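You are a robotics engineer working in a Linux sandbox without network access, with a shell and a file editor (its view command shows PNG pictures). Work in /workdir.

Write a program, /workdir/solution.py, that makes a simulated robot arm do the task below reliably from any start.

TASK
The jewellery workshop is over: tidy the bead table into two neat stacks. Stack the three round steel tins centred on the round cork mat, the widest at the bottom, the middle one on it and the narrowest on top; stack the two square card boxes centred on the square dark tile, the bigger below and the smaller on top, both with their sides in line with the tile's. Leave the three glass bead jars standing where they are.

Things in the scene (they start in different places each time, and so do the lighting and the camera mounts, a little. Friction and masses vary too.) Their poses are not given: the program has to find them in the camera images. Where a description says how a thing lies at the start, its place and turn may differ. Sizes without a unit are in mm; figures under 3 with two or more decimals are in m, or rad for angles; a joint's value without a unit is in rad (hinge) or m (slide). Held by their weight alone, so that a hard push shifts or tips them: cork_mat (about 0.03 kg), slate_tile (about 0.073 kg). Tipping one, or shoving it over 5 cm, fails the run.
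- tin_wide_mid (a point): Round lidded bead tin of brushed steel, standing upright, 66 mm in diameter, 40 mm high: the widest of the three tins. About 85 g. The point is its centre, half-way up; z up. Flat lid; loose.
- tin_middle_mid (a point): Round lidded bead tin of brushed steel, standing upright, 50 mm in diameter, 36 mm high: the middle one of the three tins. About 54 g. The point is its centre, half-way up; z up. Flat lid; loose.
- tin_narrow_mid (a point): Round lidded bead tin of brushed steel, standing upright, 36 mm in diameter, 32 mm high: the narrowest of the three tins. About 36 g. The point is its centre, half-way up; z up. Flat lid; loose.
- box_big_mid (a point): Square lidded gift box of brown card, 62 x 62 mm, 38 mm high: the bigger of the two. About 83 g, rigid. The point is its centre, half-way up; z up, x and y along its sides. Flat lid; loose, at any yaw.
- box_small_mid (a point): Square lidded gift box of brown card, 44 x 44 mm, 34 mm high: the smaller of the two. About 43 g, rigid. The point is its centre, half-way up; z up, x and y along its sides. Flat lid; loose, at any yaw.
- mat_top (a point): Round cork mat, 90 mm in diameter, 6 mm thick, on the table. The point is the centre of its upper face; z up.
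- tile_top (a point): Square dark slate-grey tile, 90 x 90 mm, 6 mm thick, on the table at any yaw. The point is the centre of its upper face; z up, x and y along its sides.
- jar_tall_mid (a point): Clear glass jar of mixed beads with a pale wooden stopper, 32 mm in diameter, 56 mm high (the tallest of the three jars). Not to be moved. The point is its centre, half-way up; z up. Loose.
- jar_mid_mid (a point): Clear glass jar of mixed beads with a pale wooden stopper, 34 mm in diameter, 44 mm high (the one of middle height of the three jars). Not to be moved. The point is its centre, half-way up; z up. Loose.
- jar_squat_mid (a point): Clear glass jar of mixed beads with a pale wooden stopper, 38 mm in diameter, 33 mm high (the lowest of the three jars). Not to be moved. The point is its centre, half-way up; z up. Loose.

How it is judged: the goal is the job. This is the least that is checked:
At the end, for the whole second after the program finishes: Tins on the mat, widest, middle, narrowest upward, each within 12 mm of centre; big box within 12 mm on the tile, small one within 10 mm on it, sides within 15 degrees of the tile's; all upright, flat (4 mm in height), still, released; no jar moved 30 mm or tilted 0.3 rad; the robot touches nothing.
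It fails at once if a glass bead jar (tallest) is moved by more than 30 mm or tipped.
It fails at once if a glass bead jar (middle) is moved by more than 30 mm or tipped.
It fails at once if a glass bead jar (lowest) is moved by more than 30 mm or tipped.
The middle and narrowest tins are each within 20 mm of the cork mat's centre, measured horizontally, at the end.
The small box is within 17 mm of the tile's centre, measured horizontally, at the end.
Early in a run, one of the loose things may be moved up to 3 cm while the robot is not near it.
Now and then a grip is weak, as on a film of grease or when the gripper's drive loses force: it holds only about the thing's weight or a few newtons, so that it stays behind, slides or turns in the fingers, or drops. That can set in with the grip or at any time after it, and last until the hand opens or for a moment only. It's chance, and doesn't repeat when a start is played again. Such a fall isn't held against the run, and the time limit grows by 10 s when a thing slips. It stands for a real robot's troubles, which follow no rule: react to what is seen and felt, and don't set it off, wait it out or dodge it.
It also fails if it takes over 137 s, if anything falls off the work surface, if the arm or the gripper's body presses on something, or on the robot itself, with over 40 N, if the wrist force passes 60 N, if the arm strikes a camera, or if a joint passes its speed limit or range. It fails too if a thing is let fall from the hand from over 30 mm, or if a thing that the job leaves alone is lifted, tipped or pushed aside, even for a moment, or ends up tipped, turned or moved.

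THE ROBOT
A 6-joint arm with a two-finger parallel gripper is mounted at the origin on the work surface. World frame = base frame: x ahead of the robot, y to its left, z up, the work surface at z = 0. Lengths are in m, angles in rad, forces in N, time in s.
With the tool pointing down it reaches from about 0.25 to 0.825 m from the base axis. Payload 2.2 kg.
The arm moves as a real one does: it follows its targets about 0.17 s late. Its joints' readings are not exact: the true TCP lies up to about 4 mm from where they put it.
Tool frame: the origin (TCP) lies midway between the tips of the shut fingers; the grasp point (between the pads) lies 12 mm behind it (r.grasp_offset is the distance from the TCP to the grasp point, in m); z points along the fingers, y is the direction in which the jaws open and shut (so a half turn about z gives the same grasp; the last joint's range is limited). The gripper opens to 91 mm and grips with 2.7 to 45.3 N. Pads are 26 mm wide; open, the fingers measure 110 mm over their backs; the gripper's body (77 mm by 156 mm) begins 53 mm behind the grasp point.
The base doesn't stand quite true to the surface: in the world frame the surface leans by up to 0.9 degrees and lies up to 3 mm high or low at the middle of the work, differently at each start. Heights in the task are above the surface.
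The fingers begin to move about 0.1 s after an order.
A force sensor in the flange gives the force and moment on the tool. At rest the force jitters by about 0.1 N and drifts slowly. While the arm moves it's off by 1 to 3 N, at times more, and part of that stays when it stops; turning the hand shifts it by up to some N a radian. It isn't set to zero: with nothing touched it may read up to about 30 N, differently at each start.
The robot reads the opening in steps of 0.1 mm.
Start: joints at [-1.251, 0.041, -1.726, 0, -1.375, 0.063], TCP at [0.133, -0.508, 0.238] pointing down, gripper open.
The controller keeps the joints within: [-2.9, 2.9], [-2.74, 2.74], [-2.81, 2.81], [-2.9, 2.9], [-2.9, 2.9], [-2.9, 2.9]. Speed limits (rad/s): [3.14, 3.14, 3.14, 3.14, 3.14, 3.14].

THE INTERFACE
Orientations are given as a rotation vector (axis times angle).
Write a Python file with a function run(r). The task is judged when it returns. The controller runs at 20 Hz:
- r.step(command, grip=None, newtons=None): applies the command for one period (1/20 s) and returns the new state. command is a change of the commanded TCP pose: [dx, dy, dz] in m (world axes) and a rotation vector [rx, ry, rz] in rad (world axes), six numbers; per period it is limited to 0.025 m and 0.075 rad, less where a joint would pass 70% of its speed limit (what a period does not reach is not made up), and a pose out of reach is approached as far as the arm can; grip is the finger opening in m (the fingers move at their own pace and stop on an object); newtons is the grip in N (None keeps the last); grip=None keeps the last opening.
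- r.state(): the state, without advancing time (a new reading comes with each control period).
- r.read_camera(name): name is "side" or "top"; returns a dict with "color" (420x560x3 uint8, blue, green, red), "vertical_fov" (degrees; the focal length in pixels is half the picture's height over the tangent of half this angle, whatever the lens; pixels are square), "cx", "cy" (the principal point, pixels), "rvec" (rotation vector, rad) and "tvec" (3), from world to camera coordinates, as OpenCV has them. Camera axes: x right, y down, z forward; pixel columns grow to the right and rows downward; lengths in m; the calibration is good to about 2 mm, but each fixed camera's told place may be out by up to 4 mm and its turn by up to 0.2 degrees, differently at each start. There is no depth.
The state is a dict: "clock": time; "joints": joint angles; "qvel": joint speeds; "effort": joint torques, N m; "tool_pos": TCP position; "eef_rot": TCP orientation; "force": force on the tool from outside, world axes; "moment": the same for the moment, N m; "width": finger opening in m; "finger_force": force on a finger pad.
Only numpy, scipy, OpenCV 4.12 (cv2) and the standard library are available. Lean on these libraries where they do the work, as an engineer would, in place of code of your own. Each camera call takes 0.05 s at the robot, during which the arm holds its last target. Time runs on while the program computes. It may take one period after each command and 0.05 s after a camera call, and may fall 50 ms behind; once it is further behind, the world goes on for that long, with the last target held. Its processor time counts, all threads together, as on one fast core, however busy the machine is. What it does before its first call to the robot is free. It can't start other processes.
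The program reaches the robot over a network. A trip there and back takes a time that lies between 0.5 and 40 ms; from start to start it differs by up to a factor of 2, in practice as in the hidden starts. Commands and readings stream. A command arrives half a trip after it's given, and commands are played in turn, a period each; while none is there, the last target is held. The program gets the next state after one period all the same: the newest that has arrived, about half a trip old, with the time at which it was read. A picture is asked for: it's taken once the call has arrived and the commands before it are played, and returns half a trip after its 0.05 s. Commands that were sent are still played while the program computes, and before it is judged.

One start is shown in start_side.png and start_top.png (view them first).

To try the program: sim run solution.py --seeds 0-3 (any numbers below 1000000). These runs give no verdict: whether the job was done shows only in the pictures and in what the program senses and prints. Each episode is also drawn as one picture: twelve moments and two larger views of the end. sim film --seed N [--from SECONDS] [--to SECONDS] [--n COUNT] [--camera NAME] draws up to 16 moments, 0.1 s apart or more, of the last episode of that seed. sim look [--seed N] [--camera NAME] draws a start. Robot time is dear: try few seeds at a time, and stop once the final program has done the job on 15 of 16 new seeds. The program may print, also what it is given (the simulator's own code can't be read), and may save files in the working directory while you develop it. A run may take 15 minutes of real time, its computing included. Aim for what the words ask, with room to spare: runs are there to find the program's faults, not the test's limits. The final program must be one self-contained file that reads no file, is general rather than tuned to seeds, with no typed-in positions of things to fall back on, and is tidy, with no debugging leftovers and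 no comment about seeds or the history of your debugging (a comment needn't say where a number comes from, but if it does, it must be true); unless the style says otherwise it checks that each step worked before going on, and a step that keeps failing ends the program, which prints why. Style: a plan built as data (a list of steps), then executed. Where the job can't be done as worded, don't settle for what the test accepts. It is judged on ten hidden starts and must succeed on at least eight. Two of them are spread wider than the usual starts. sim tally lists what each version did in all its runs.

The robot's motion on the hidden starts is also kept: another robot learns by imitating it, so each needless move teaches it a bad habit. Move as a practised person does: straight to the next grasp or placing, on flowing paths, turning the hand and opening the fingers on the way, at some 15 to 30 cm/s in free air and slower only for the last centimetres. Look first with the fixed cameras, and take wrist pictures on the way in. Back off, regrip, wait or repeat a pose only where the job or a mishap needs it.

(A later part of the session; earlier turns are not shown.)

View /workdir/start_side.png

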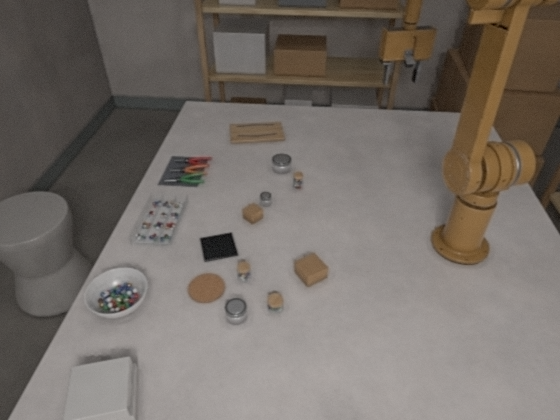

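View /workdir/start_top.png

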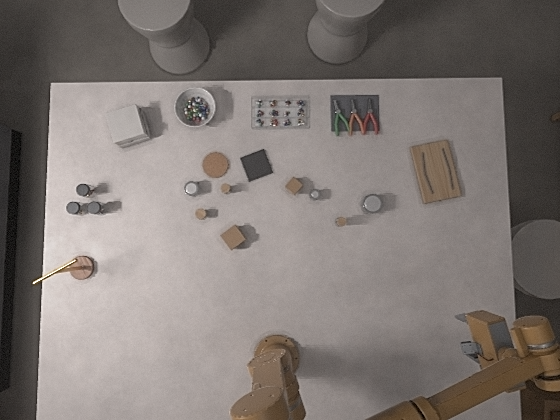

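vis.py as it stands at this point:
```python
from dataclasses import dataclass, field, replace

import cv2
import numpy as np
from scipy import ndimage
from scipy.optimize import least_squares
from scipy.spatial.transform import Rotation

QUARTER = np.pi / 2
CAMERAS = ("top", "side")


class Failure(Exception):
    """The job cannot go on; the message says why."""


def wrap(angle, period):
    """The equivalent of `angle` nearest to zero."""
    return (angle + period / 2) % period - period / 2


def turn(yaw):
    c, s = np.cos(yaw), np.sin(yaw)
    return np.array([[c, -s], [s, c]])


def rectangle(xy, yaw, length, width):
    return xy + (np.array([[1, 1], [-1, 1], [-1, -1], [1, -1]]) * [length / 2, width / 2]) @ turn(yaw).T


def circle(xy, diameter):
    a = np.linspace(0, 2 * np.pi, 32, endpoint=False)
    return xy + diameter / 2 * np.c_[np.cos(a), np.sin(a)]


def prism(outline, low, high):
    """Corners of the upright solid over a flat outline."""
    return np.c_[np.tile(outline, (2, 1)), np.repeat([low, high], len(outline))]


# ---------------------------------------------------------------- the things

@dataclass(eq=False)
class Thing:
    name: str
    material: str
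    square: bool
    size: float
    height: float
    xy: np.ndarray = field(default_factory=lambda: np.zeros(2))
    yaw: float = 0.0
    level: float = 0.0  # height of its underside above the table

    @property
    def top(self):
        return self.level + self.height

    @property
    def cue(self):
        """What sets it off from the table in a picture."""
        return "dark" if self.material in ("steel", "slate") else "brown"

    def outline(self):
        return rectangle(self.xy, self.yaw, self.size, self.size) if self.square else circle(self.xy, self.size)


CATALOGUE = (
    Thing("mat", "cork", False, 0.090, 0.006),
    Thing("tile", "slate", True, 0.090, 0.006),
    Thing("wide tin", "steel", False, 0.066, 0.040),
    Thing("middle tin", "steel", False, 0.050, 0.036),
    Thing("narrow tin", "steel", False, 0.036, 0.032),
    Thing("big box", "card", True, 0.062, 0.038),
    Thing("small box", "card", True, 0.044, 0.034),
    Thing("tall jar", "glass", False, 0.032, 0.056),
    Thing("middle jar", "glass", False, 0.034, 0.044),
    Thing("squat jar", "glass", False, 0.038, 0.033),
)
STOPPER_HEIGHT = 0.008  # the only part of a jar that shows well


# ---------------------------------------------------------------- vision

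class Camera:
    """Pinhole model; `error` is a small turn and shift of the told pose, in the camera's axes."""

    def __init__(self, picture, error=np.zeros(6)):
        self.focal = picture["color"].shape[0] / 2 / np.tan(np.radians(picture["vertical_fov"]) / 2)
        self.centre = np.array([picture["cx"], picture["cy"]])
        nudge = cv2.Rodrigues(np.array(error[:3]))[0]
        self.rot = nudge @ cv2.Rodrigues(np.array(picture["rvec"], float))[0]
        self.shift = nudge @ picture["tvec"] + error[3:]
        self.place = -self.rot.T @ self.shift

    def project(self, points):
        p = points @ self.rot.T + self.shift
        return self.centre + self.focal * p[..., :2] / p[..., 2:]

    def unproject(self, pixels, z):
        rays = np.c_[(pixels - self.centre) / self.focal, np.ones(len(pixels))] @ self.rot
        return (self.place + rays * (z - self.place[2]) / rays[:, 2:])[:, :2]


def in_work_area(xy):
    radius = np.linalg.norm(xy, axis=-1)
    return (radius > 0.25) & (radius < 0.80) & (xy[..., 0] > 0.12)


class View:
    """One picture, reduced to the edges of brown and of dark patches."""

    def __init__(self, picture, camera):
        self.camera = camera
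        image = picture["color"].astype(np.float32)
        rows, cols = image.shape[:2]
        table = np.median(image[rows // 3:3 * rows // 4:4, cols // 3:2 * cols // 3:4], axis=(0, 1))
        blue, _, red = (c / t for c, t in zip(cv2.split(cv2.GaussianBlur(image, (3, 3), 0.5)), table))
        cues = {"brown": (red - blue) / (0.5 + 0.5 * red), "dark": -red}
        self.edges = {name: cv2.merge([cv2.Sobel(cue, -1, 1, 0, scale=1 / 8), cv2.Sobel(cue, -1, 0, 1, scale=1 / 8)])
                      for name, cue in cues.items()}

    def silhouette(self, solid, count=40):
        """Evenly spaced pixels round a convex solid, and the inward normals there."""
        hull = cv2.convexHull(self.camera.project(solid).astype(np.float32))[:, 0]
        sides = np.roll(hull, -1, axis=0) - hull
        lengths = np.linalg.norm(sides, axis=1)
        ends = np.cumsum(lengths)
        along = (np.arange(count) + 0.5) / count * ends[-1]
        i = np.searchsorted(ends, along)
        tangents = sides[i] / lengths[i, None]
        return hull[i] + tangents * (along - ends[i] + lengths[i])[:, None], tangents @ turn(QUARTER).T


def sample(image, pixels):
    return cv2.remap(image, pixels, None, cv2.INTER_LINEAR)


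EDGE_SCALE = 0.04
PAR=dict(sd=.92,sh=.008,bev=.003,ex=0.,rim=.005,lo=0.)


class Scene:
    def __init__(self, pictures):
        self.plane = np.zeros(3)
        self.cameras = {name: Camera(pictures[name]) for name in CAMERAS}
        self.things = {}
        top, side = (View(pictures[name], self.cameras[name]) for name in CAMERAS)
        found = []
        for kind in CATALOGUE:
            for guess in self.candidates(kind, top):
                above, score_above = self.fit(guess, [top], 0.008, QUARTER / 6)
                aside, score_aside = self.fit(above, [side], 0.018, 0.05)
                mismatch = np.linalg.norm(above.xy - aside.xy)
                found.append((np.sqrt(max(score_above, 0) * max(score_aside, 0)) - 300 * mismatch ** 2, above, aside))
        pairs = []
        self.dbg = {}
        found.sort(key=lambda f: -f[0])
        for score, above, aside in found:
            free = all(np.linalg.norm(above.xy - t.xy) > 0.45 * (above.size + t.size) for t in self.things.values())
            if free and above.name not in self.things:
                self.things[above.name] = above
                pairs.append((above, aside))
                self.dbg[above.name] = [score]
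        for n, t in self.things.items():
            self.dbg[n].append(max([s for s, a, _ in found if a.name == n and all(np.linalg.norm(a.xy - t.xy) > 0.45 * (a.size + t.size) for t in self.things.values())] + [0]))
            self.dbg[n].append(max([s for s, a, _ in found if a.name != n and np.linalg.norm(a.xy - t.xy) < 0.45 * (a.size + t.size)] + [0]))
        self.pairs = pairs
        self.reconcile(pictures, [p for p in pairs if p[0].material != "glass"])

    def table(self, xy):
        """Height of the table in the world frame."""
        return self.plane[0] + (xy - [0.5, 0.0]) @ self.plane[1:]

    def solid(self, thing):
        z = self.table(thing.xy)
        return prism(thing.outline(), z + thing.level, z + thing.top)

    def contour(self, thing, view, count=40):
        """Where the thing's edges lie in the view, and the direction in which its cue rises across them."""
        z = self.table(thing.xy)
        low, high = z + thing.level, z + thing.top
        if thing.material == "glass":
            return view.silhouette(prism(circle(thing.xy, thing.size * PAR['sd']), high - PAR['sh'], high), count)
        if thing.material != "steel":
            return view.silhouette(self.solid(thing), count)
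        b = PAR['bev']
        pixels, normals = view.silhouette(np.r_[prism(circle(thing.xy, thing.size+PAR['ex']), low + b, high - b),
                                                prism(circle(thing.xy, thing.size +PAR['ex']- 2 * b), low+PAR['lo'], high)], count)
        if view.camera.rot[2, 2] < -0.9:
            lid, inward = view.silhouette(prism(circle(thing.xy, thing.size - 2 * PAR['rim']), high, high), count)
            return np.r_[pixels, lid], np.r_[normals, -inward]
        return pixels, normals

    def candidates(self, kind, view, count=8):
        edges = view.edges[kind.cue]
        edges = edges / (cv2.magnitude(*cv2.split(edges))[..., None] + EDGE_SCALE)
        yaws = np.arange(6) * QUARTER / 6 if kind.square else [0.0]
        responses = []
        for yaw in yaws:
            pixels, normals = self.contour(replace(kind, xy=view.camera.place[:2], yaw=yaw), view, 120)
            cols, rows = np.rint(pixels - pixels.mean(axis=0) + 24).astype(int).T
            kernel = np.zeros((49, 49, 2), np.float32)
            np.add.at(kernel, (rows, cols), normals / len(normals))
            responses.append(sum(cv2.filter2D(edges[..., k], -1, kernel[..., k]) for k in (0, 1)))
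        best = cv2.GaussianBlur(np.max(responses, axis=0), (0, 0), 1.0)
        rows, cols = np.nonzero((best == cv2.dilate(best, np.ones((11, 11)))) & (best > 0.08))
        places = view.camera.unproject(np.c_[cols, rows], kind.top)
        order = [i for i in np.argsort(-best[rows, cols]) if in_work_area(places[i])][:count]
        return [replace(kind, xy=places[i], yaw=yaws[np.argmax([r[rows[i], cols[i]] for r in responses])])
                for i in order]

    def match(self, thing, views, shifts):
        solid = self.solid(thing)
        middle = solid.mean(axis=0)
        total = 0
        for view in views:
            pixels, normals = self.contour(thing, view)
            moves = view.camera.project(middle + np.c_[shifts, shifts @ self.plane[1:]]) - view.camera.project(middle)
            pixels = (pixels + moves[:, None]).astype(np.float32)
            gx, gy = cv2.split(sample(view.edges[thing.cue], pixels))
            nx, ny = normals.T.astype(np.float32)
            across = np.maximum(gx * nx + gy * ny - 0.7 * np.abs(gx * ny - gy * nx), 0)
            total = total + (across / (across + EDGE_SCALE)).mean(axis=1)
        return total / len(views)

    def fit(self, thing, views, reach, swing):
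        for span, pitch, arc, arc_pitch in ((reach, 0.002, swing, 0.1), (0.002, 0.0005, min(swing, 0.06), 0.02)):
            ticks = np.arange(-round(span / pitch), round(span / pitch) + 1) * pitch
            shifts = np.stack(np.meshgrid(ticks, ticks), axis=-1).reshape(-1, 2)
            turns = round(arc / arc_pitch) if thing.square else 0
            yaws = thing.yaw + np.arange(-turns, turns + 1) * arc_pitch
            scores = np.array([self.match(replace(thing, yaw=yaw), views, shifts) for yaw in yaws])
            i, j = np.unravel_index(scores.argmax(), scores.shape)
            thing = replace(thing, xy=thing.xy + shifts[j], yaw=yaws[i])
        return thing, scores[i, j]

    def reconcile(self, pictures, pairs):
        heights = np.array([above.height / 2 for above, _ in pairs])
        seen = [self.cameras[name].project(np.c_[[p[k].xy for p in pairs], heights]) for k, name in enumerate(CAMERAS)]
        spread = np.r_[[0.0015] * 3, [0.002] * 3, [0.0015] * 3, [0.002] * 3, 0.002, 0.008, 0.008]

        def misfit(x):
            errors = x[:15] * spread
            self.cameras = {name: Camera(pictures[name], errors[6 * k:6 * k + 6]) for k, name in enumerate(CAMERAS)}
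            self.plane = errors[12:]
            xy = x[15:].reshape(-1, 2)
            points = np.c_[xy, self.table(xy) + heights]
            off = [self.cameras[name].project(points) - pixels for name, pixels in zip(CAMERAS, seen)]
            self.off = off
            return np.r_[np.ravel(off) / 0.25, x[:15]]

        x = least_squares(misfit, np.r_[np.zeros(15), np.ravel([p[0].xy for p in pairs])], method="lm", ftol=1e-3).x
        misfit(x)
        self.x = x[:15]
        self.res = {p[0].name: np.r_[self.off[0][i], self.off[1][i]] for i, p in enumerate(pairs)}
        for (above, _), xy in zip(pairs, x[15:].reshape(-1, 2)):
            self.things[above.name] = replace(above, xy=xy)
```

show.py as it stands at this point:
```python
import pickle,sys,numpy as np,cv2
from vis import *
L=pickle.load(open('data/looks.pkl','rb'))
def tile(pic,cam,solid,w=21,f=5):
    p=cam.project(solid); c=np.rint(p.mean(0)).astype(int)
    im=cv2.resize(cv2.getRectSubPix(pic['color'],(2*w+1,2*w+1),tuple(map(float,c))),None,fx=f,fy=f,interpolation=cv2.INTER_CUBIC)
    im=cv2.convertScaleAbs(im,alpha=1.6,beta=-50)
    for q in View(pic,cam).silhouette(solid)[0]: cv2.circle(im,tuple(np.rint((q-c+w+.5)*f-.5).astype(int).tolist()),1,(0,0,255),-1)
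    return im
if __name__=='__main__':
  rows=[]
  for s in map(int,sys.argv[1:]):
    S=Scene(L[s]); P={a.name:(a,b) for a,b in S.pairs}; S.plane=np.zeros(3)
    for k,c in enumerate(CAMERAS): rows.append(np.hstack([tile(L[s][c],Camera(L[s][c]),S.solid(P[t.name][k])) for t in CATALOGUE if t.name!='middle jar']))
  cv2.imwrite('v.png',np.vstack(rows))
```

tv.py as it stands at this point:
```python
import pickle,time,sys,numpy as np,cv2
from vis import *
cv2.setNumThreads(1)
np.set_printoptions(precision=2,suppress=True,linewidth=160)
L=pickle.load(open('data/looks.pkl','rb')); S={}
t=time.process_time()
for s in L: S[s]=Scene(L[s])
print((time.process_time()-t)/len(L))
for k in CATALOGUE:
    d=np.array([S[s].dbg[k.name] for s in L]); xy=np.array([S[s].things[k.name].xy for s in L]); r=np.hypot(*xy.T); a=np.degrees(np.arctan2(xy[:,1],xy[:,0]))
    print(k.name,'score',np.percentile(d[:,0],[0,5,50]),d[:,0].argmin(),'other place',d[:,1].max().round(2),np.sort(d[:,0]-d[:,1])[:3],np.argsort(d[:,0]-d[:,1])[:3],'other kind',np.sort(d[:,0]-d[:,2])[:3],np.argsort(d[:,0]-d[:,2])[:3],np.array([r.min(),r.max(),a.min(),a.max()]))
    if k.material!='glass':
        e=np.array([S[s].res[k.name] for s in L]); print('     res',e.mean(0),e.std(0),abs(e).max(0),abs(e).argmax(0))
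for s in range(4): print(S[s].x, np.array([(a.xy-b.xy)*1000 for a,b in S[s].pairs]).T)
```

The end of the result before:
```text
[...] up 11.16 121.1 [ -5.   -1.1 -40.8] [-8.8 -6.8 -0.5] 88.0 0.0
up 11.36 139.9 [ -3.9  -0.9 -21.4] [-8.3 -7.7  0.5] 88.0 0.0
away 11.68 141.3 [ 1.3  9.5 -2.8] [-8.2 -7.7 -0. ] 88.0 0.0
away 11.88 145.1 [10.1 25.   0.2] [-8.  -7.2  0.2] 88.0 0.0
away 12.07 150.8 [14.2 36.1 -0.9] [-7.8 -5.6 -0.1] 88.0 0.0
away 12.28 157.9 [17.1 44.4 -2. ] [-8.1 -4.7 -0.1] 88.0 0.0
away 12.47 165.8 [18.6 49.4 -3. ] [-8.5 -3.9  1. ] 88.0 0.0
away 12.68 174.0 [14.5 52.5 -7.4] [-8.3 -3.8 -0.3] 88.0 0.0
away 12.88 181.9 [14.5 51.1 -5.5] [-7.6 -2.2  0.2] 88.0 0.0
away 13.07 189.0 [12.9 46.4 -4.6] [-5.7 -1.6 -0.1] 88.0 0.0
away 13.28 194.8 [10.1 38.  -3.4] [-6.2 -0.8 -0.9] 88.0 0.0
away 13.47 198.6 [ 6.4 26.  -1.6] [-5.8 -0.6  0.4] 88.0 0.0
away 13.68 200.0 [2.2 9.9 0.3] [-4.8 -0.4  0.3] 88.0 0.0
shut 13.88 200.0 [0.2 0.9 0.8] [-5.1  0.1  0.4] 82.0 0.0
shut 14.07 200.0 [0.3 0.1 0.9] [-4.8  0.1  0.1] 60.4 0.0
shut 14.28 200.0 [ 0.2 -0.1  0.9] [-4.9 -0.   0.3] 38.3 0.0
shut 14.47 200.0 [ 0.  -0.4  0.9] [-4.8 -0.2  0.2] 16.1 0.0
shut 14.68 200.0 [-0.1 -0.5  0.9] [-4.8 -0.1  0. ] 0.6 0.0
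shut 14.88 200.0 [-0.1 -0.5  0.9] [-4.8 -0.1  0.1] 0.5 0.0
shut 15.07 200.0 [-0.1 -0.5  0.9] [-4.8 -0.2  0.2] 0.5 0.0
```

```bash
cd /workdir; cat > kin.py <<'E'
import pickle,numpy as np,cv2
from vis import *
log,pics=pickle.load(open('data/probe.pkl','rb'))
q=np.array([s['joints'] for _,_,s in log]);p=np.array([s['tool_pos'] for _,_,s in log]);Rs=Rotation.from_rotvec([s['eef_rot'] for _,_,s in log]).as_matrix()
for i in (0,50,130,200): print(q[i].round(3),p[i].round(3),np.arctan2(p[i,1],p[i,0]).round(3),np.arctan2(Rs[i,1,1],Rs[i,0,1]).round(3),Rs[i,:,2].round(4))
def f(x):
    a=-q[:,1];b=a-q[:,2]
    r=x[1]*np.sin(a)+x[2]*np.sin(b); z=x[0]+x[1]*np.cos(a)+x[2]*np.cos(b)
    return (np.c_[r*np.cos(q[:,0]),r*np.sin(q[:,0]),z]+x[3]*Rs[:,:,2]-p).ravel()
o=least_squares(f,[.25,.5,.5,.3]);print(o.x,abs(o.fun).max())
rows=[]
for c in CAMERAS:
    row=[]
    for P,s in pics:
        u=Camera(P[c]).project(s['tool_pos']+[0,0,.04]); w=64 if c=='side' else 128
        row.append(cv2.resize(cv2.getRectSubPix(P[c]['color'],(2*w,2*w),tuple(u)),(384,384),interpolation=cv2.INTER_CUBIC))
    rows.append(np.hstack(row))
rows.append(cv2.resize(np.hstack([pics[2][0]['side']['color'],pics[2][0]['top']['color']]),(1920,720),interpolation=cv2.INTER_CUBIC))
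cv2.imwrite('v.png',np.vstack(rows))
E
python3 kin.py
```

View /workdir/v.png

```text
[-1.251  0.042 -1.727  0.    -1.375  0.063] [ 0.133 -0.507  0.238] -1.314 -2.885 [-4.0e-04  1.6e-03 -1.0e+00]
[-0.241  0.213 -1.836  0.    -1.084  0.36 ] [ 0.521 -0.162  0.092] -0.301 -2.171 [ 0.008  -0.0019 -1.    ]
[ 0.146 -0.068 -2.108  0.    -1.099 -0.414] [0.436 0.031 0.105] 0.071 -1.011 [ 3.e-03  6.e-04 -1.e+00]
[ 0.161 -0.049 -2.143  0.    -1.059 -0.439] [0.426 0.036 0.08 ] 0.084 -0.971 [-0.0114 -0.0017 -0.9999]
[ 1.2224382  -0.03104672  0.49128173  0.91676548] 0.2609724036572554
```

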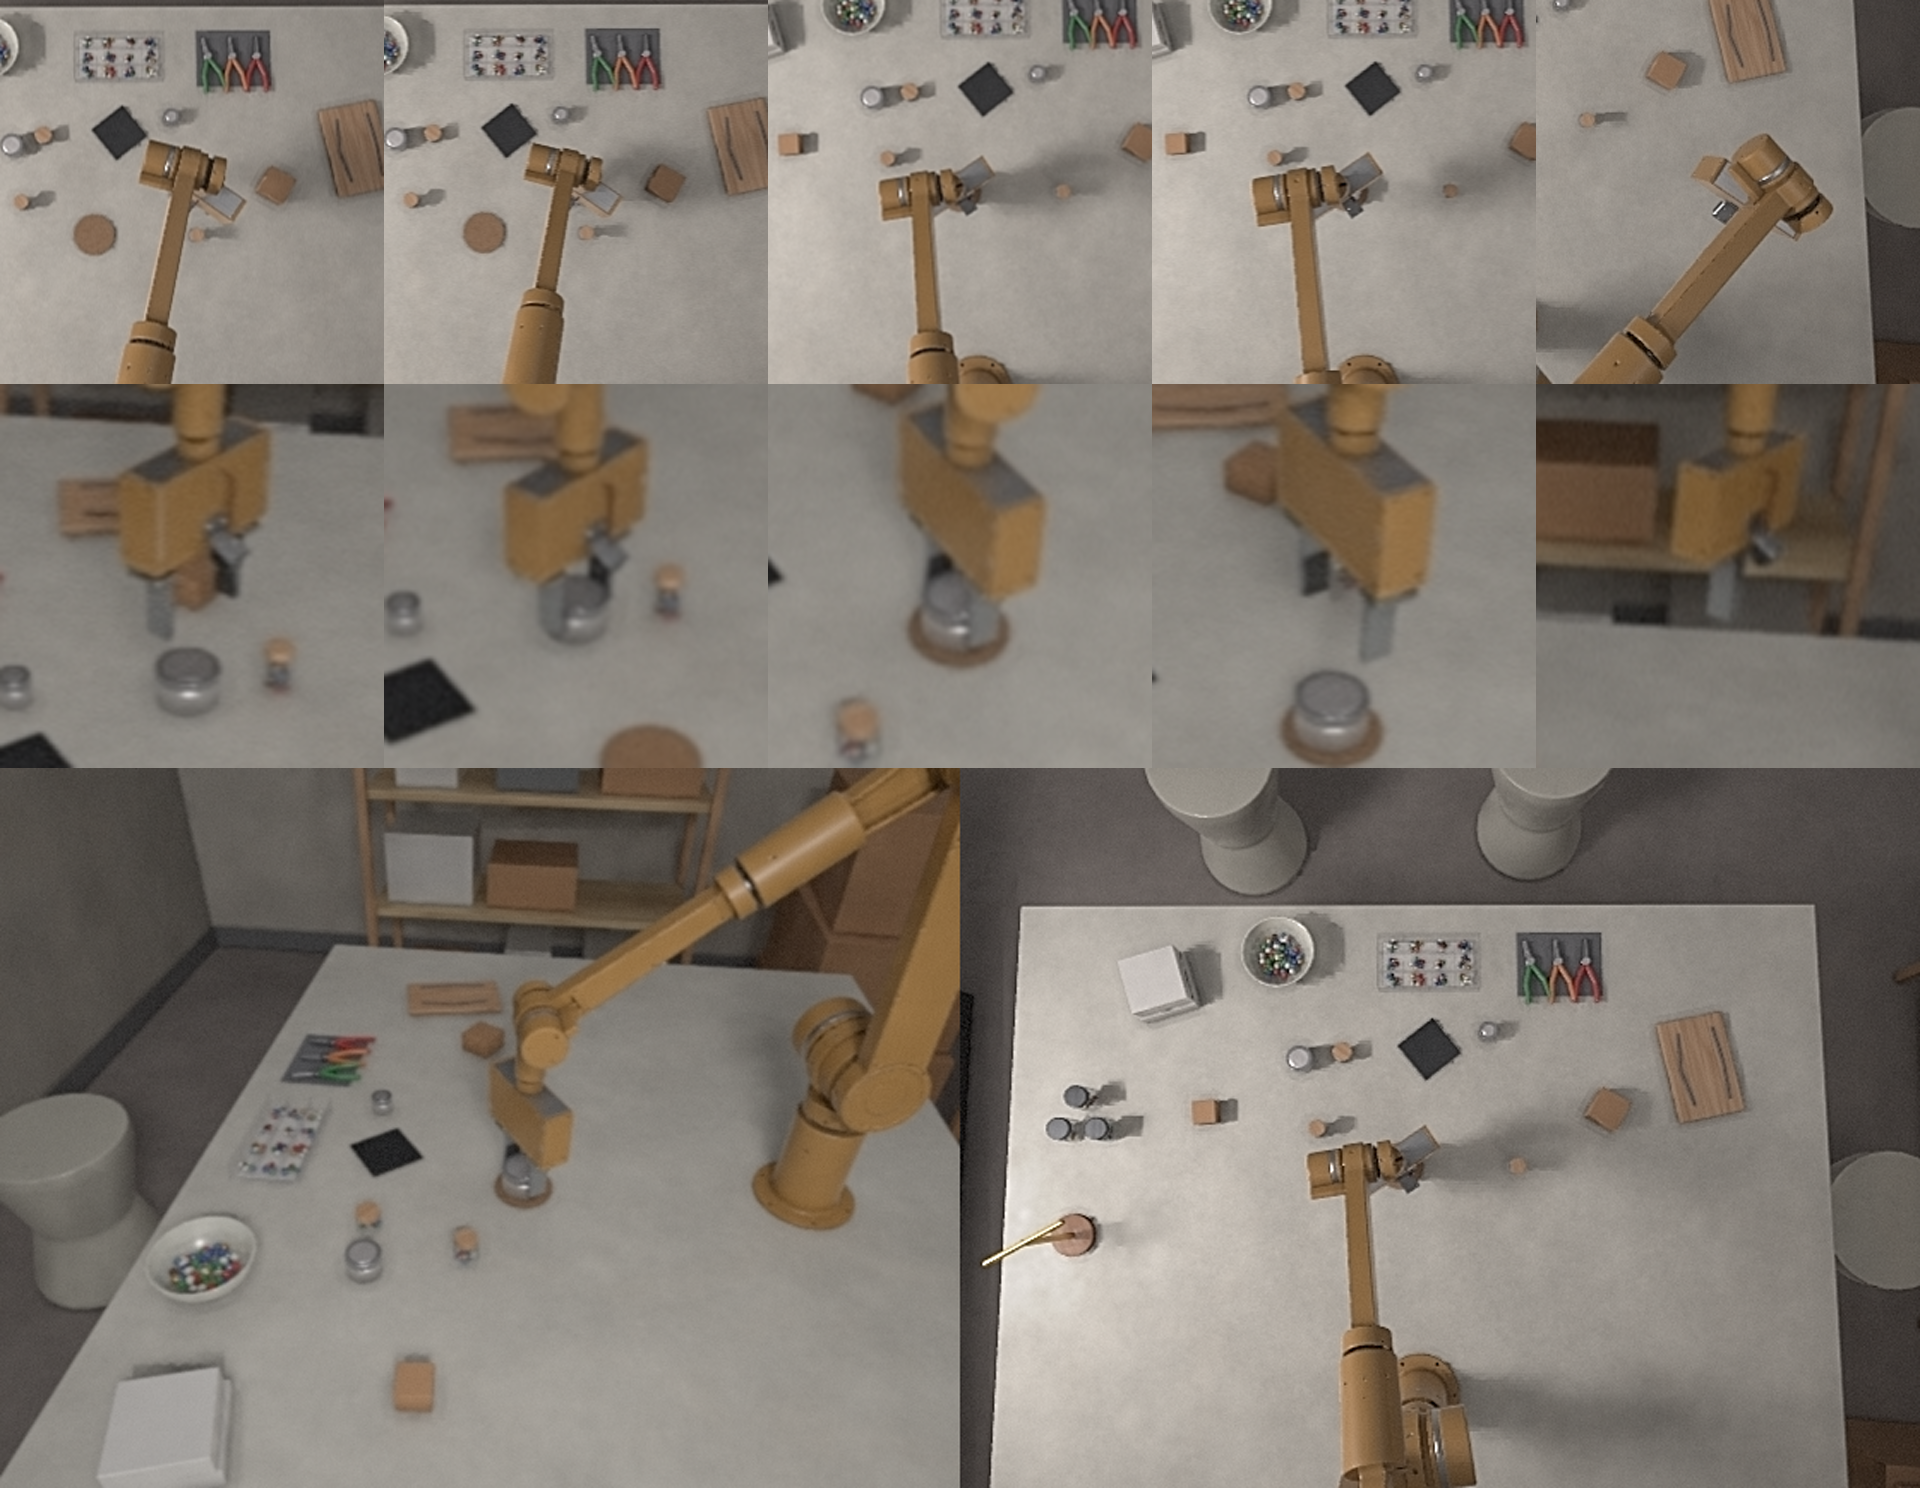

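```bash
cd /workdir; python3 - <<'E'
import pickle,numpy as np
from vis import *
log,pics=pickle.load(open('data/probe.pkl','rb'))
q=np.array([s['joints'] for _,_,s in log]);p=np.array([s['tool_pos'] for _,_,s in log]);Rs=Rotation.from_rotvec([s['eef_rot'] for _,_,s in log]).as_matrix()
def f(x):
    a=q[:,1];b=a-q[:,2]
    r=x[1]*np.sin(a)+x[2]*np.sin(b); z=x[0]+x[1]*np.cos(a)+x[2]*np.cos(b)
    return (np.c_[r*np.cos(q[:,0])-x[4]*np.sin(q[:,0]),r*np.sin(q[:,0])+x[4]*np.cos(q[:,0]),z]+x[3]*Rs[:,:,2]-p).ravel()
o=least_squares(f,[.25,.5,.5,.3,0]);print(o.x,abs(o.fun).max())
E
cat > solution.py <<'E'
"""Tidy the bead table: stack the tins on the cork mat and the boxes on the tile.

The things are found by fitting their outlines to the edges in both fixed cameras. The job is
planned as a list of Pick and Place steps. Each step is checked by feel and by sight, and after
a mishap the rest is planned anew from what the cameras show.

A pose is (x, y, z, yaw): the TCP, pointing down, and the direction in which the jaws open.
"""
from collections import Counter
from dataclasses import dataclass, field, replace

import cv2
import numpy as np
from scipy.optimize import least_squares
from scipy.spatial.transform import Rotation

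QUARTER = np.pi / 2
PERIOD = 0.05
CAMERAS = ("top", "side")


class Failure(Exception):
    """The job cannot go on; the message says why."""


class Mishap(Exception):
    """A step did not work out, and the rest of the job has to be planned anew."""

    def __init__(self, name, what):
        super().__init__(f"the {name} {what}")
        self.name = name


# ---------------------------------------------------------------- geometry

def wrap(angle, period):
    """The equivalent of `angle` nearest to zero."""
    return (angle + period / 2) % period - period / 2


def distance(a, b):
    return np.linalg.norm(a - b, axis=-1)


def turn(yaw):
    return np.array([[np.cos(yaw), -np.sin(yaw)], [np.sin(yaw), np.cos(yaw)]])


UNIT_SQUARE = np.array([[1, 1], [-1, 1], [-1, -1], [1, -1]]) / 2
UNIT_CIRCLE = np.array([turn(a)[0] for a in np.arange(32) * np.pi / 16]) / 2


def rectangle(xy, yaw, size):
    return xy + (UNIT_SQUARE * size) @ turn(yaw).T


def circle(xy, diameter):
    return xy + UNIT_CIRCLE * diameter


def prism(outline, low, high):
    """The corners of the upright solid over a flat outline."""
    return np.column_stack([np.tile(outline, (2, 1)), np.repeat([low, high], len(outline))])


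# ---------------------------------------------------------------- the things

@dataclass(frozen=True, eq=False)
class Thing:
    name: str
    material: str
    square: bool
    size: float
    height: float
    xy: np.ndarray = field(default_factory=lambda: np.zeros(2))
    yaw: float = 0.0
    level: float = 0.0  # height of its underside above the table

    @property
    def top(self):
        return self.level + self.height

    @property
    def cue(self):
        """What sets it off from the table in a picture."""
        return "dark" if self.material in ("steel", "slate") else "brown"

    def outline(self):
        return rectangle(self.xy, self.yaw, self.size) if self.square else circle(self.xy, self.size)

    def footprint(self):
        """Points spread over the area that it covers."""
        rim = UNIT_CIRCLE / (2 * np.abs(UNIT_CIRCLE).max(axis=1, keepdims=True)) if self.square else UNIT_CIRCLE
        return self.xy + self.size * np.vstack([rim, rim[::4] / 2]) @ turn(self.yaw).T

    def rests_on(self, other):
        return abs(self.level - other.top) < 0.001 and distance(self.xy, other.xy) < other.size / 2

    def clashes_with(self, other):
        """Whether the two would fill the same space; leaning on the mat's or tile's edge does not count."""
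        shared_height = min(self.top, other.top) - max(self.level, other.level)
        return shared_height > 0.01 and distance(self.xy, other.xy) < 0.4 * (self.size + other.size)


CATALOGUE = (
    Thing("mat", "cork", False, 0.090, 0.006),
    Thing("tile", "slate", True, 0.090, 0.006),
    Thing("big box", "card", True, 0.062, 0.038),
    Thing("small box", "card", True, 0.044, 0.034),
    Thing("wide tin", "steel", False, 0.066, 0.040),
    Thing("middle tin", "steel", False, 0.050, 0.036),
    Thing("narrow tin", "steel", False, 0.036, 0.032),
    Thing("tall jar", "glass", False, 0.032, 0.056),
    Thing("middle jar", "glass", False, 0.034, 0.044),
    Thing("squat jar", "glass", False, 0.038, 0.033),
)
STACKS = (("mat", "wide tin", "middle tin", "narrow tin"), ("tile", "big box", "small box"))


# ---------------------------------------------------------------- the robot's shape

GRASP_DEPTH = 0.022  # how far the fingertips reach below a thing's lid
FINGER_SIZE = (0.012, 0.026)
BODY_SIZE, BODY_CENTRE, BODY_LOW, BODY_HIGH = (0.156, 0.077), (0.0, -0.013), 0.063, 0.16
SHOULDER_HEIGHT, UPPER_ARM, WRIST_ABOVE_TCP, FOREARM_OFFSET = 0.25, 0.40, 0.30, 0.033


def hand_parts(opening, load=None):
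    """The hand as blocks (centre, size, low, high) about the TCP, their first axis along the jaws."""
    parts = [((side * (opening + FINGER_SIZE[0]) / 2, 0.0), FINGER_SIZE, 0.0, BODY_LOW) for side in (-1, 1)]
    parts.append((BODY_CENTRE, BODY_SIZE, BODY_LOW, BODY_HIGH))
    if load:
        parts.append(((0.0, 0.0), (load.size, load.size), GRASP_DEPTH - load.height, GRASP_DEPTH))
    return parts


def gaps(poses, parts, things):
    """Horizontal gaps between the hand's parts and the things, indexed by part, pose and thing."""
    offsets = np.array([t.footprint() for t in things]) - poses[:, None, None, :2]
    local = (offsets[..., 0] + 1j * offsets[..., 1]) * np.exp(-1j * poses[:, 3, None, None])
    result = []
    for centre, size, _, _ in parts:
        along = np.maximum(np.abs(local.real - centre[0]) - size[0] / 2, 0)
        across = np.maximum(np.abs(local.imag - centre[1]) - size[1] / 2, 0)
        result.append(np.sqrt((along ** 2 + across ** 2).min(axis=-1)))
    return np.array(result)


def robot_solids(pose, opening, upper_arm_lean):
    """Convex solids that cover the hand, wrist and forearm, to tell what these hide from a camera."""
    xy, z, yaw = pose[:2], pose[2], pose[3]
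    solids = [prism(rectangle(xy + turn(yaw) @ centre, yaw, size), z + low, z + high)
              for centre, size, low, high in hand_parts(opening)]
    heading = np.arctan2(xy[1], xy[0]) + FOREARM_OFFSET / np.linalg.norm(xy)
    wrist, wrist_z = xy + turn(heading) @ [0, FOREARM_OFFSET], z + WRIST_ABOVE_TCP
    elbow = turn(heading) @ [UPPER_ARM * np.sin(upper_arm_lean), 0]
    elbow_z = SHOULDER_HEIGHT + UPPER_ARM * np.cos(upper_arm_lean)
    return solids + [
        prism(circle(xy, 0.06), z + BODY_HIGH, wrist_z),
        prism(rectangle(wrist, heading, (0.08, 0.15)), wrist_z - 0.04, wrist_z + 0.04),
        np.vstack([prism(rectangle(wrist, heading, 0.05), wrist_z - 0.03, wrist_z + 0.03),
                   prism(rectangle(elbow, heading, 0.10), elbow_z - 0.05, elbow_z + 0.05)])]


# ---------------------------------------------------------------- vision

EDGE_SCALE = 0.04  # the contrast per pixel that counts as half an edge
GOOD_FIT = 0.33  # the least mean edge strength along the outline of a thing that is really there
OUTLINE_POINTS = 40
ENOUGH_POINTS = 14  # of an outline, that have to be in sight for a fit to mean anything


class Camera:
    """Pinhole model; `error` is a small turn and shift of the told pose, in the camera's axes."""

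    def __init__(self, picture, error=(0.0,) * 6):
        self.focal = picture["color"].shape[0] / 2 / np.tan(np.radians(picture["vertical_fov"]) / 2)
        self.centre = np.array([picture["cx"], picture["cy"]])
        nudge = cv2.Rodrigues(np.array(error[:3]))[0]
        self.rot = nudge @ cv2.Rodrigues(np.array(picture["rvec"], float))[0]
        self.shift = nudge @ picture["tvec"] + error[3:]
        self.place = -self.rot.T @ self.shift
        self.overhead = self.rot[2, 2] < -0.9

    def project(self, points):
        local = points @ self.rot.T + self.shift
        return self.centre + self.focal * local[..., :2] / local[..., 2:]

    def unproject(self, pixels, z):
        rays = np.column_stack([(pixels - self.centre) / self.focal, np.ones(len(pixels))]) @ self.rot
        return (self.place + rays * (z - self.place[2]) / rays[:, 2:])[:, :2]

    def hull(self, solid):
        return cv2.convexHull(self.project(solid).astype(np.float32))[:, 0]

    def silhouette(self, solid, count):
        """Evenly spaced pixels round a convex solid, and the inward normals there."""
        hull = self.hull(solid)
        sides = np.diff(hull, axis=0, append=hull[:1])
        lengths = np.hypot(*sides.T)
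        ends = np.cumsum(lengths)
        along = (np.arange(count) + 0.5) / count * ends[-1]
        i = np.searchsorted(ends, along)
        tangents = sides[i] / lengths[i, None]
        return hull[i] + tangents * (along - ends[i] + lengths[i])[:, None], tangents[:, ::-1] * [-1, 1]


class View:
    """One picture, reduced to the edges of brown and of dark patches, and the robot in it."""

    def __init__(self, picture, camera, robot=()):
        self.camera, self.robot = camera, list(robot)
        image = cv2.GaussianBlur(picture["color"].astype(np.float32), (3, 3), 0.5)
        rows, cols = self.shape = image.shape[:2]
        table = np.median(image[rows // 3:3 * rows // 4:5, cols // 4:3 * cols // 4:5], axis=(0, 1))
        blue, _, red = (channel / white for channel, white in zip(cv2.split(image), table))
        self.brown = (red - blue) / (0.5 + 0.5 * red)
        self.edges = {name: cv2.merge([cv2.Sobel(cue, -1, *order, scale=1 / 8) for order in ((1, 0), (0, 1))])
                      for name, cue in (("brown", self.brown), ("dark", -red))}

    def uncovered(self, solids):
        """A mask of the pixels that neither the robot nor any of the solids covers."""
        mask = np.ones(self.shape, np.uint8)
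        for group, border in ((self.robot, 5), (solids, 2)):
            for solid in group:
                hull = np.rint(self.camera.hull(solid)).astype(np.int32)
                cv2.fillConvexPoly(mask, hull, 0)
                cv2.polylines(mask, [hull], True, 0, border)
        return mask


def in_work_area(xy):
    return 0.25 < np.linalg.norm(xy) < 0.81 and xy[0] > 0.1


class Scene:
    """Where the things are believed to be, and how the table and the cameras lie."""

    def __init__(self, pictures):
        self.plane = np.zeros(3)  # the table's height at the middle of the work, and its two slopes
        self.cameras = {name: Camera(pictures[name]) for name in CAMERAS}
        self.things = {}
        views = [View(pictures[name], self.cameras[name]) for name in CAMERAS]
        self.reconcile(pictures, [self.sight(kind, *views) for kind in CATALOGUE if kind.material != "glass"])
        for name, view in zip(CAMERAS, views):
            view.camera = self.cameras[name]
        self.find_jars(views)

    def table(self, xy):
        """The height of the table in the world frame."""
        return self.plane[0] + (xy - [0.5, 0.0]) @ self.plane[1:]

    def solid(self, thing):
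        z = self.table(thing.xy)
        return prism(thing.outline(), z + thing.level, z + thing.top)

    def others(self, name):
        return [t for t in self.things.values() if t.name != name]

    def contour(self, thing, camera, count=OUTLINE_POINTS):
        """Where a thing's edges lie in a picture, and the directions in which its cue rises there."""
        high = self.table(thing.xy) + thing.top
        if thing.material == "glass":  # only the stopper shows well
            return camera.silhouette(prism(circle(thing.xy, 0.9 * thing.size), high - 0.007, high), count)
        pixels, normals = camera.silhouette(self.solid(thing), count)
        if thing.material == "steel" and camera.overhead:  # a lid brighter than its rim tells it from a shadow
            lid, inward = camera.silhouette(prism(circle(thing.xy, thing.size - 0.013), high, high), count)
            return np.vstack([pixels, lid]), np.vstack([normals, -inward])
        return pixels, normals

    def mask(self, thing, view):
        """Where a thing's edges can show: not behind something else, nor against its own colour."""
        eye = view.camera.place[:2]

        def spoils(other):
            nearer = distance(other.xy, eye) < distance(thing.xy, eye)
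            hides = other.level > thing.top - 0.001 or (nearer and other.top > thing.level + 0.01)
            return hides or (other.cue == thing.cue and not other.material == thing.material == "steel")

        return view.uncovered([self.solid(other) for other in self.others(thing.name) if spoils(other)])

    def match(self, thing, views, masks, shifts):
        """The mean edge strength along a thing's outline, and the points in sight, for each shift."""
        middle = np.append(thing.xy, self.table(thing.xy) + thing.level + thing.height / 2)
        moved = middle + np.column_stack([shifts, shifts @ self.plane[1:]])
        strength = points = 0
        for view, mask in zip(views, masks):
            pixels, normals = self.contour(thing, view.camera)
            moves = view.camera.project(moved) - view.camera.project(middle)
            pixels = pixels.astype(np.float32) + moves[:, None].astype(np.float32)
            gx, gy = cv2.split(cv2.remap(view.edges[thing.cue], pixels, None, cv2.INTER_LINEAR))
            nx, ny = normals.T.astype(np.float32)
            across = np.maximum(gx * nx + gy * ny - 0.7 * np.abs(gx * ny - gy * nx), 0)
            in_sight = cv2.remap(mask, pixels, None, cv2.INTER_NEAREST)
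            strength = strength + (in_sight * across / (across + EDGE_SCALE)).sum(axis=1)
            points = points + in_sight.sum(axis=1)
        return strength / np.maximum(points, ENOUGH_POINTS), points

    def fit(self, thing, views, reach, swing):
        """The best pose within `reach` and `swing` of the thing's, and its score."""
        masks = [self.mask(thing, view) for view in views]
        stages = [(reach, 0.003, swing, 0.26)] if reach > 0.01 else []
        stages += [(min(reach, 0.006), 0.002, min(swing, 0.2), 0.1), (0.002, 0.0005, min(swing, 0.06), 0.02)]
        for span, pitch, arc, arc_pitch in stages:
            ticks = np.arange(-round(span / pitch), round(span / pitch) + 1) * pitch
            shifts = np.stack(np.meshgrid(ticks, ticks), axis=-1).reshape(-1, 2)
            turns = round(arc / arc_pitch) if thing.square else 0
            yaws = thing.yaw + np.arange(-turns, turns + 1) * arc_pitch
            scores = np.array([self.match(replace(thing, yaw=yaw), views, masks, shifts)[0] for yaw in yaws])
            i, j = np.unravel_index(scores.argmax(), scores.shape)
            thing = replace(thing, xy=thing.xy + shifts[j], yaw=yaws[i])
        return thing, scores[i, j]

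    def evidence(self, thing, views):
        """The score of a thing just where it is believed to be, and whether enough of it is in sight."""
        scores, points = self.match(thing, views, [self.mask(thing, view) for view in views], np.zeros((1, 2)))
        return scores[0], points[0] >= ENOUGH_POINTS

    def candidates(self, kind, view, count=6):
        """The likeliest places of a kind of thing in the overhead view."""
        edges = cv2.split(view.edges[kind.cue])
        edges = [e / (cv2.magnitude(*edges) + EDGE_SCALE) for e in edges]
        yaws = np.arange(6) * QUARTER / 6 if kind.square else [0.0]
        responses = []
        for yaw in yaws:
            pixels, normals = self.contour(replace(kind, xy=view.camera.place[:2], yaw=yaw), view.camera, 120)
            cols, rows = np.rint(pixels - pixels.mean(axis=0) + 24).astype(int).T
            kernel = np.zeros((49, 49, 2), np.float32)
            np.add.at(kernel, (rows, cols), normals / len(normals))
            responses.append(sum(cv2.filter2D(e, -1, k) for e, k in zip(edges, cv2.split(kernel))))
        best = cv2.GaussianBlur(np.max(responses, axis=0), (0, 0), 1.0)
        rows, cols = np.nonzero((best == cv2.dilate(best, np.ones((11, 11)))) & (best > 0.08))
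        places = view.camera.unproject(np.column_stack([cols, rows]), kind.top)
        tint = np.sqrt(cv2.blur(view.brown ** 2, (5, 5))[rows, cols])
        right_colour = tint > 0.15 if kind.cue == "brown" else tint < 0.2
        order = [i for i in np.argsort(-best[rows, cols]) if right_colour[i] and in_work_area(places[i])]
        return [replace(kind, xy=places[i], yaw=yaws[np.argmax([r[rows[i], cols[i]] for r in responses])])
                for i in order[:count]]

    def is_vacant(self, thing):
        return all(distance(thing.xy, t.xy) > 0.45 * (thing.size + t.size) for t in self.things.values())

    def sight(self, kind, top, side):
        """Find a thing while the cameras still disagree; returns where each of them sees it."""
        sightings = []
        for guess in filter(self.is_vacant, self.candidates(kind, top)):
            above, top_score = self.fit(guess, [top], 0.012, 0.2)
            aside, side_score = self.fit(above, [side], 0.018, 0.0)
            disagreement = max(distance(above.xy, aside.xy) - 0.012, 0)
            sightings.append((np.sqrt(top_score * side_score) - 5 * disagreement, above, aside))
        score, above, aside = max(sightings, key=lambda s: s[0], default=(0, None, None))
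        if score < 0.8 * GOOD_FIT:
            raise Failure(f"the {kind.name} is not to be seen")
        self.things[kind.name] = above
        return above, aside

    def reconcile(self, pictures, sightings):
        """Adjust the cameras, the table's plane and the things' places until both pictures agree."""
        heights = np.array([above.height / 2 for above, _ in sightings])
        seen = [self.cameras[name].project(np.column_stack([[s[k].xy for s in sightings], heights]))
                for k, name in enumerate(CAMERAS)]
        spread = np.array(2 * (3 * [0.0015] + 3 * [0.002]) + [0.002, 0.008, 0.008])

        def adopt(x):
            errors, places = x[:15] * spread, x[15:].reshape(-1, 2)
            self.cameras = {name: Camera(pictures[name], errors[6 * k:6 * k + 6]) for k, name in enumerate(CAMERAS)}
            self.plane = errors[12:]
            return places

        def misfit(x):
            places = adopt(x)
            points = np.column_stack([places, self.table(places) + heights])
            off = [self.cameras[name].project(points) - pixels for name, pixels in zip(CAMERAS, seen)]
            return np.append(np.ravel(off) / 0.25, x[:15])

        start = np.append(np.zeros(15), [above.xy for above, _ in sightings])
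        for (above, _), xy in zip(sightings, adopt(least_squares(misfit, start, method="lm", ftol=1e-3).x)):
            self.things[above.name] = replace(above, xy=xy)

    def find_jars(self, views):
        """The jars look alike from above; their heights, which take both cameras, tell them apart."""
        jars = [kind for kind in CATALOGUE if kind.material == "glass"]
        fits = [self.fit(replace(kind, xy=guess.xy), views, 0.012, 0.0)
                for guess in filter(self.is_vacant, self.candidates(jars[1], views[0], 8)) for kind in jars]
        for jar, score in sorted(fits, key=lambda f: -f[1]):
            if score > GOOD_FIT and jar.name not in self.things and self.is_vacant(jar):
                self.things[jar.name] = jar
        for jar in jars:
            if jar.name not in self.things:
                raise Failure(f"the {jar.name} is not to be seen")

    def follow(self, name, views):
        """Look for a thing at or near its last place. Returns "seen", "hidden" or "missing"."""
        thing = self.things[name]
        if not self.evidence(thing, views)[1]:
            return "hidden"
        found, score = self.fit(thing, views, 0.006, 0.1)
        if score < 1.3 * GOOD_FIT or distance(found.xy, thing.xy) > 0.003:
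            farther, farther_score = self.fit(thing, views, 0.036, QUARTER / 2)
            if farther_score > score + 0.03 and not any(map(farther.clashes_with, self.others(name))):
                found, score = farther, farther_score
        if score < GOOD_FIT:
            return "missing"
        self.things[name] = found
        return "seen"

    def search(self, name, views):
        """Look for a lost thing anywhere on the table or on top of another. Returns whether it is there."""
        lost, others = self.things[name], self.others(name)
        guesses = self.candidates(replace(lost, level=0.0), views[0]) + [lost]
        guesses += [replace(lost, xy=t.xy) for t in others if t.size > lost.size]
        fits = []
        for guess in guesses:
            level = max([t.top for t in others if distance(t.xy, guess.xy) < t.size / 2], default=0.0)
            found, score = self.fit(replace(guess, level=level), views, 0.018, QUARTER / 2)
            supported = level == 0 or any(map(found.rests_on, others))
            if score > GOOD_FIT and supported and not any(map(found.clashes_with, others)):
                fits.append((score - 0.3 * distance(found.xy, lost.xy), found))
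        if fits:
            self.things[name] = max(fits, key=lambda f: f[0])[1]
        return bool(fits)
E
cat > tv.py <<'E'
import pickle,time,numpy as np,cv2
from solution import *
cv2.setNumThreads(1)
np.set_printoptions(precision=2,suppress=True,linewidth=160)
L=pickle.load(open('data/looks.pkl','rb')); S={}
t=time.process_time()
for s in L: S[s]=Scene(L[s])
print((time.process_time()-t)/len(L))
V={s:[View(L[s][c],S[s].cameras[c]) for c in CAMERAS] for s in L}
for k in CATALOGUE:
    o=[]
    for s in L:
        t=S[s].things[k.name]; f=[S[s].fit(t,[v],.036,.8) for v in V[s]]
        u=np.rint(V[s][0].camera.project(np.r_[t.xy,t.top])).astype(int)
        keep=S[s].things.copy(); S[s].things['x']=replace(S[s].things.pop(k.name),name='x')
        riv=[0]
        for g in filter(S[s].is_vacant,S[s].candidates(k,V[s][0])):
            a,sa=S[s].fit(g,V[s][:1],.012,.2); b,sb=S[s].fit(a,V[s][1:],.018,0); riv.append(np.sqrt(sa*sb)-5*max(distance(a.xy,b.xy)-.012,0))
        S[s].things=keep
        o.append([f[0][1],f[1][1],1e3*distance(f[0][0].xy,t.xy),1e3*distance(f[1][0].xy,t.xy),np.hypot(*t.xy),np.sqrt(cv2.blur(V[s][0].brown**2,(5,5))[u[1],u[0]]),np.sqrt(f[0][1]*f[1][1])-max(riv),max(riv)])
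    o=np.array(o); print(f'{k.name:11}',o.min(0),o.max(0),o[:,6].argmin(),o[:,3].argmax())
E
python3 tv.py
```

```text
[ 0.24883542  0.39153705  0.5178787   0.3005757  -0.03284   ] 3.625447088509426e-05
Traceback (most recent call last):
  File "/workdir/tv.py", line 7, in <module>
    for s in L: S[s]=Scene(L[s])
                     ~~~~~^^^^^^
  File "/workdir/solution.py", line 247, in __init__
    self.find_jars(views)
    ~~~~~~~~~~~~~~^^^^^^^
  File "/workdir/solution.py", line 390, in find_jars
    raise Failure(f"the {jar.name} is not to be seen")
solution.Failure: the tall jar is not to be seen
```

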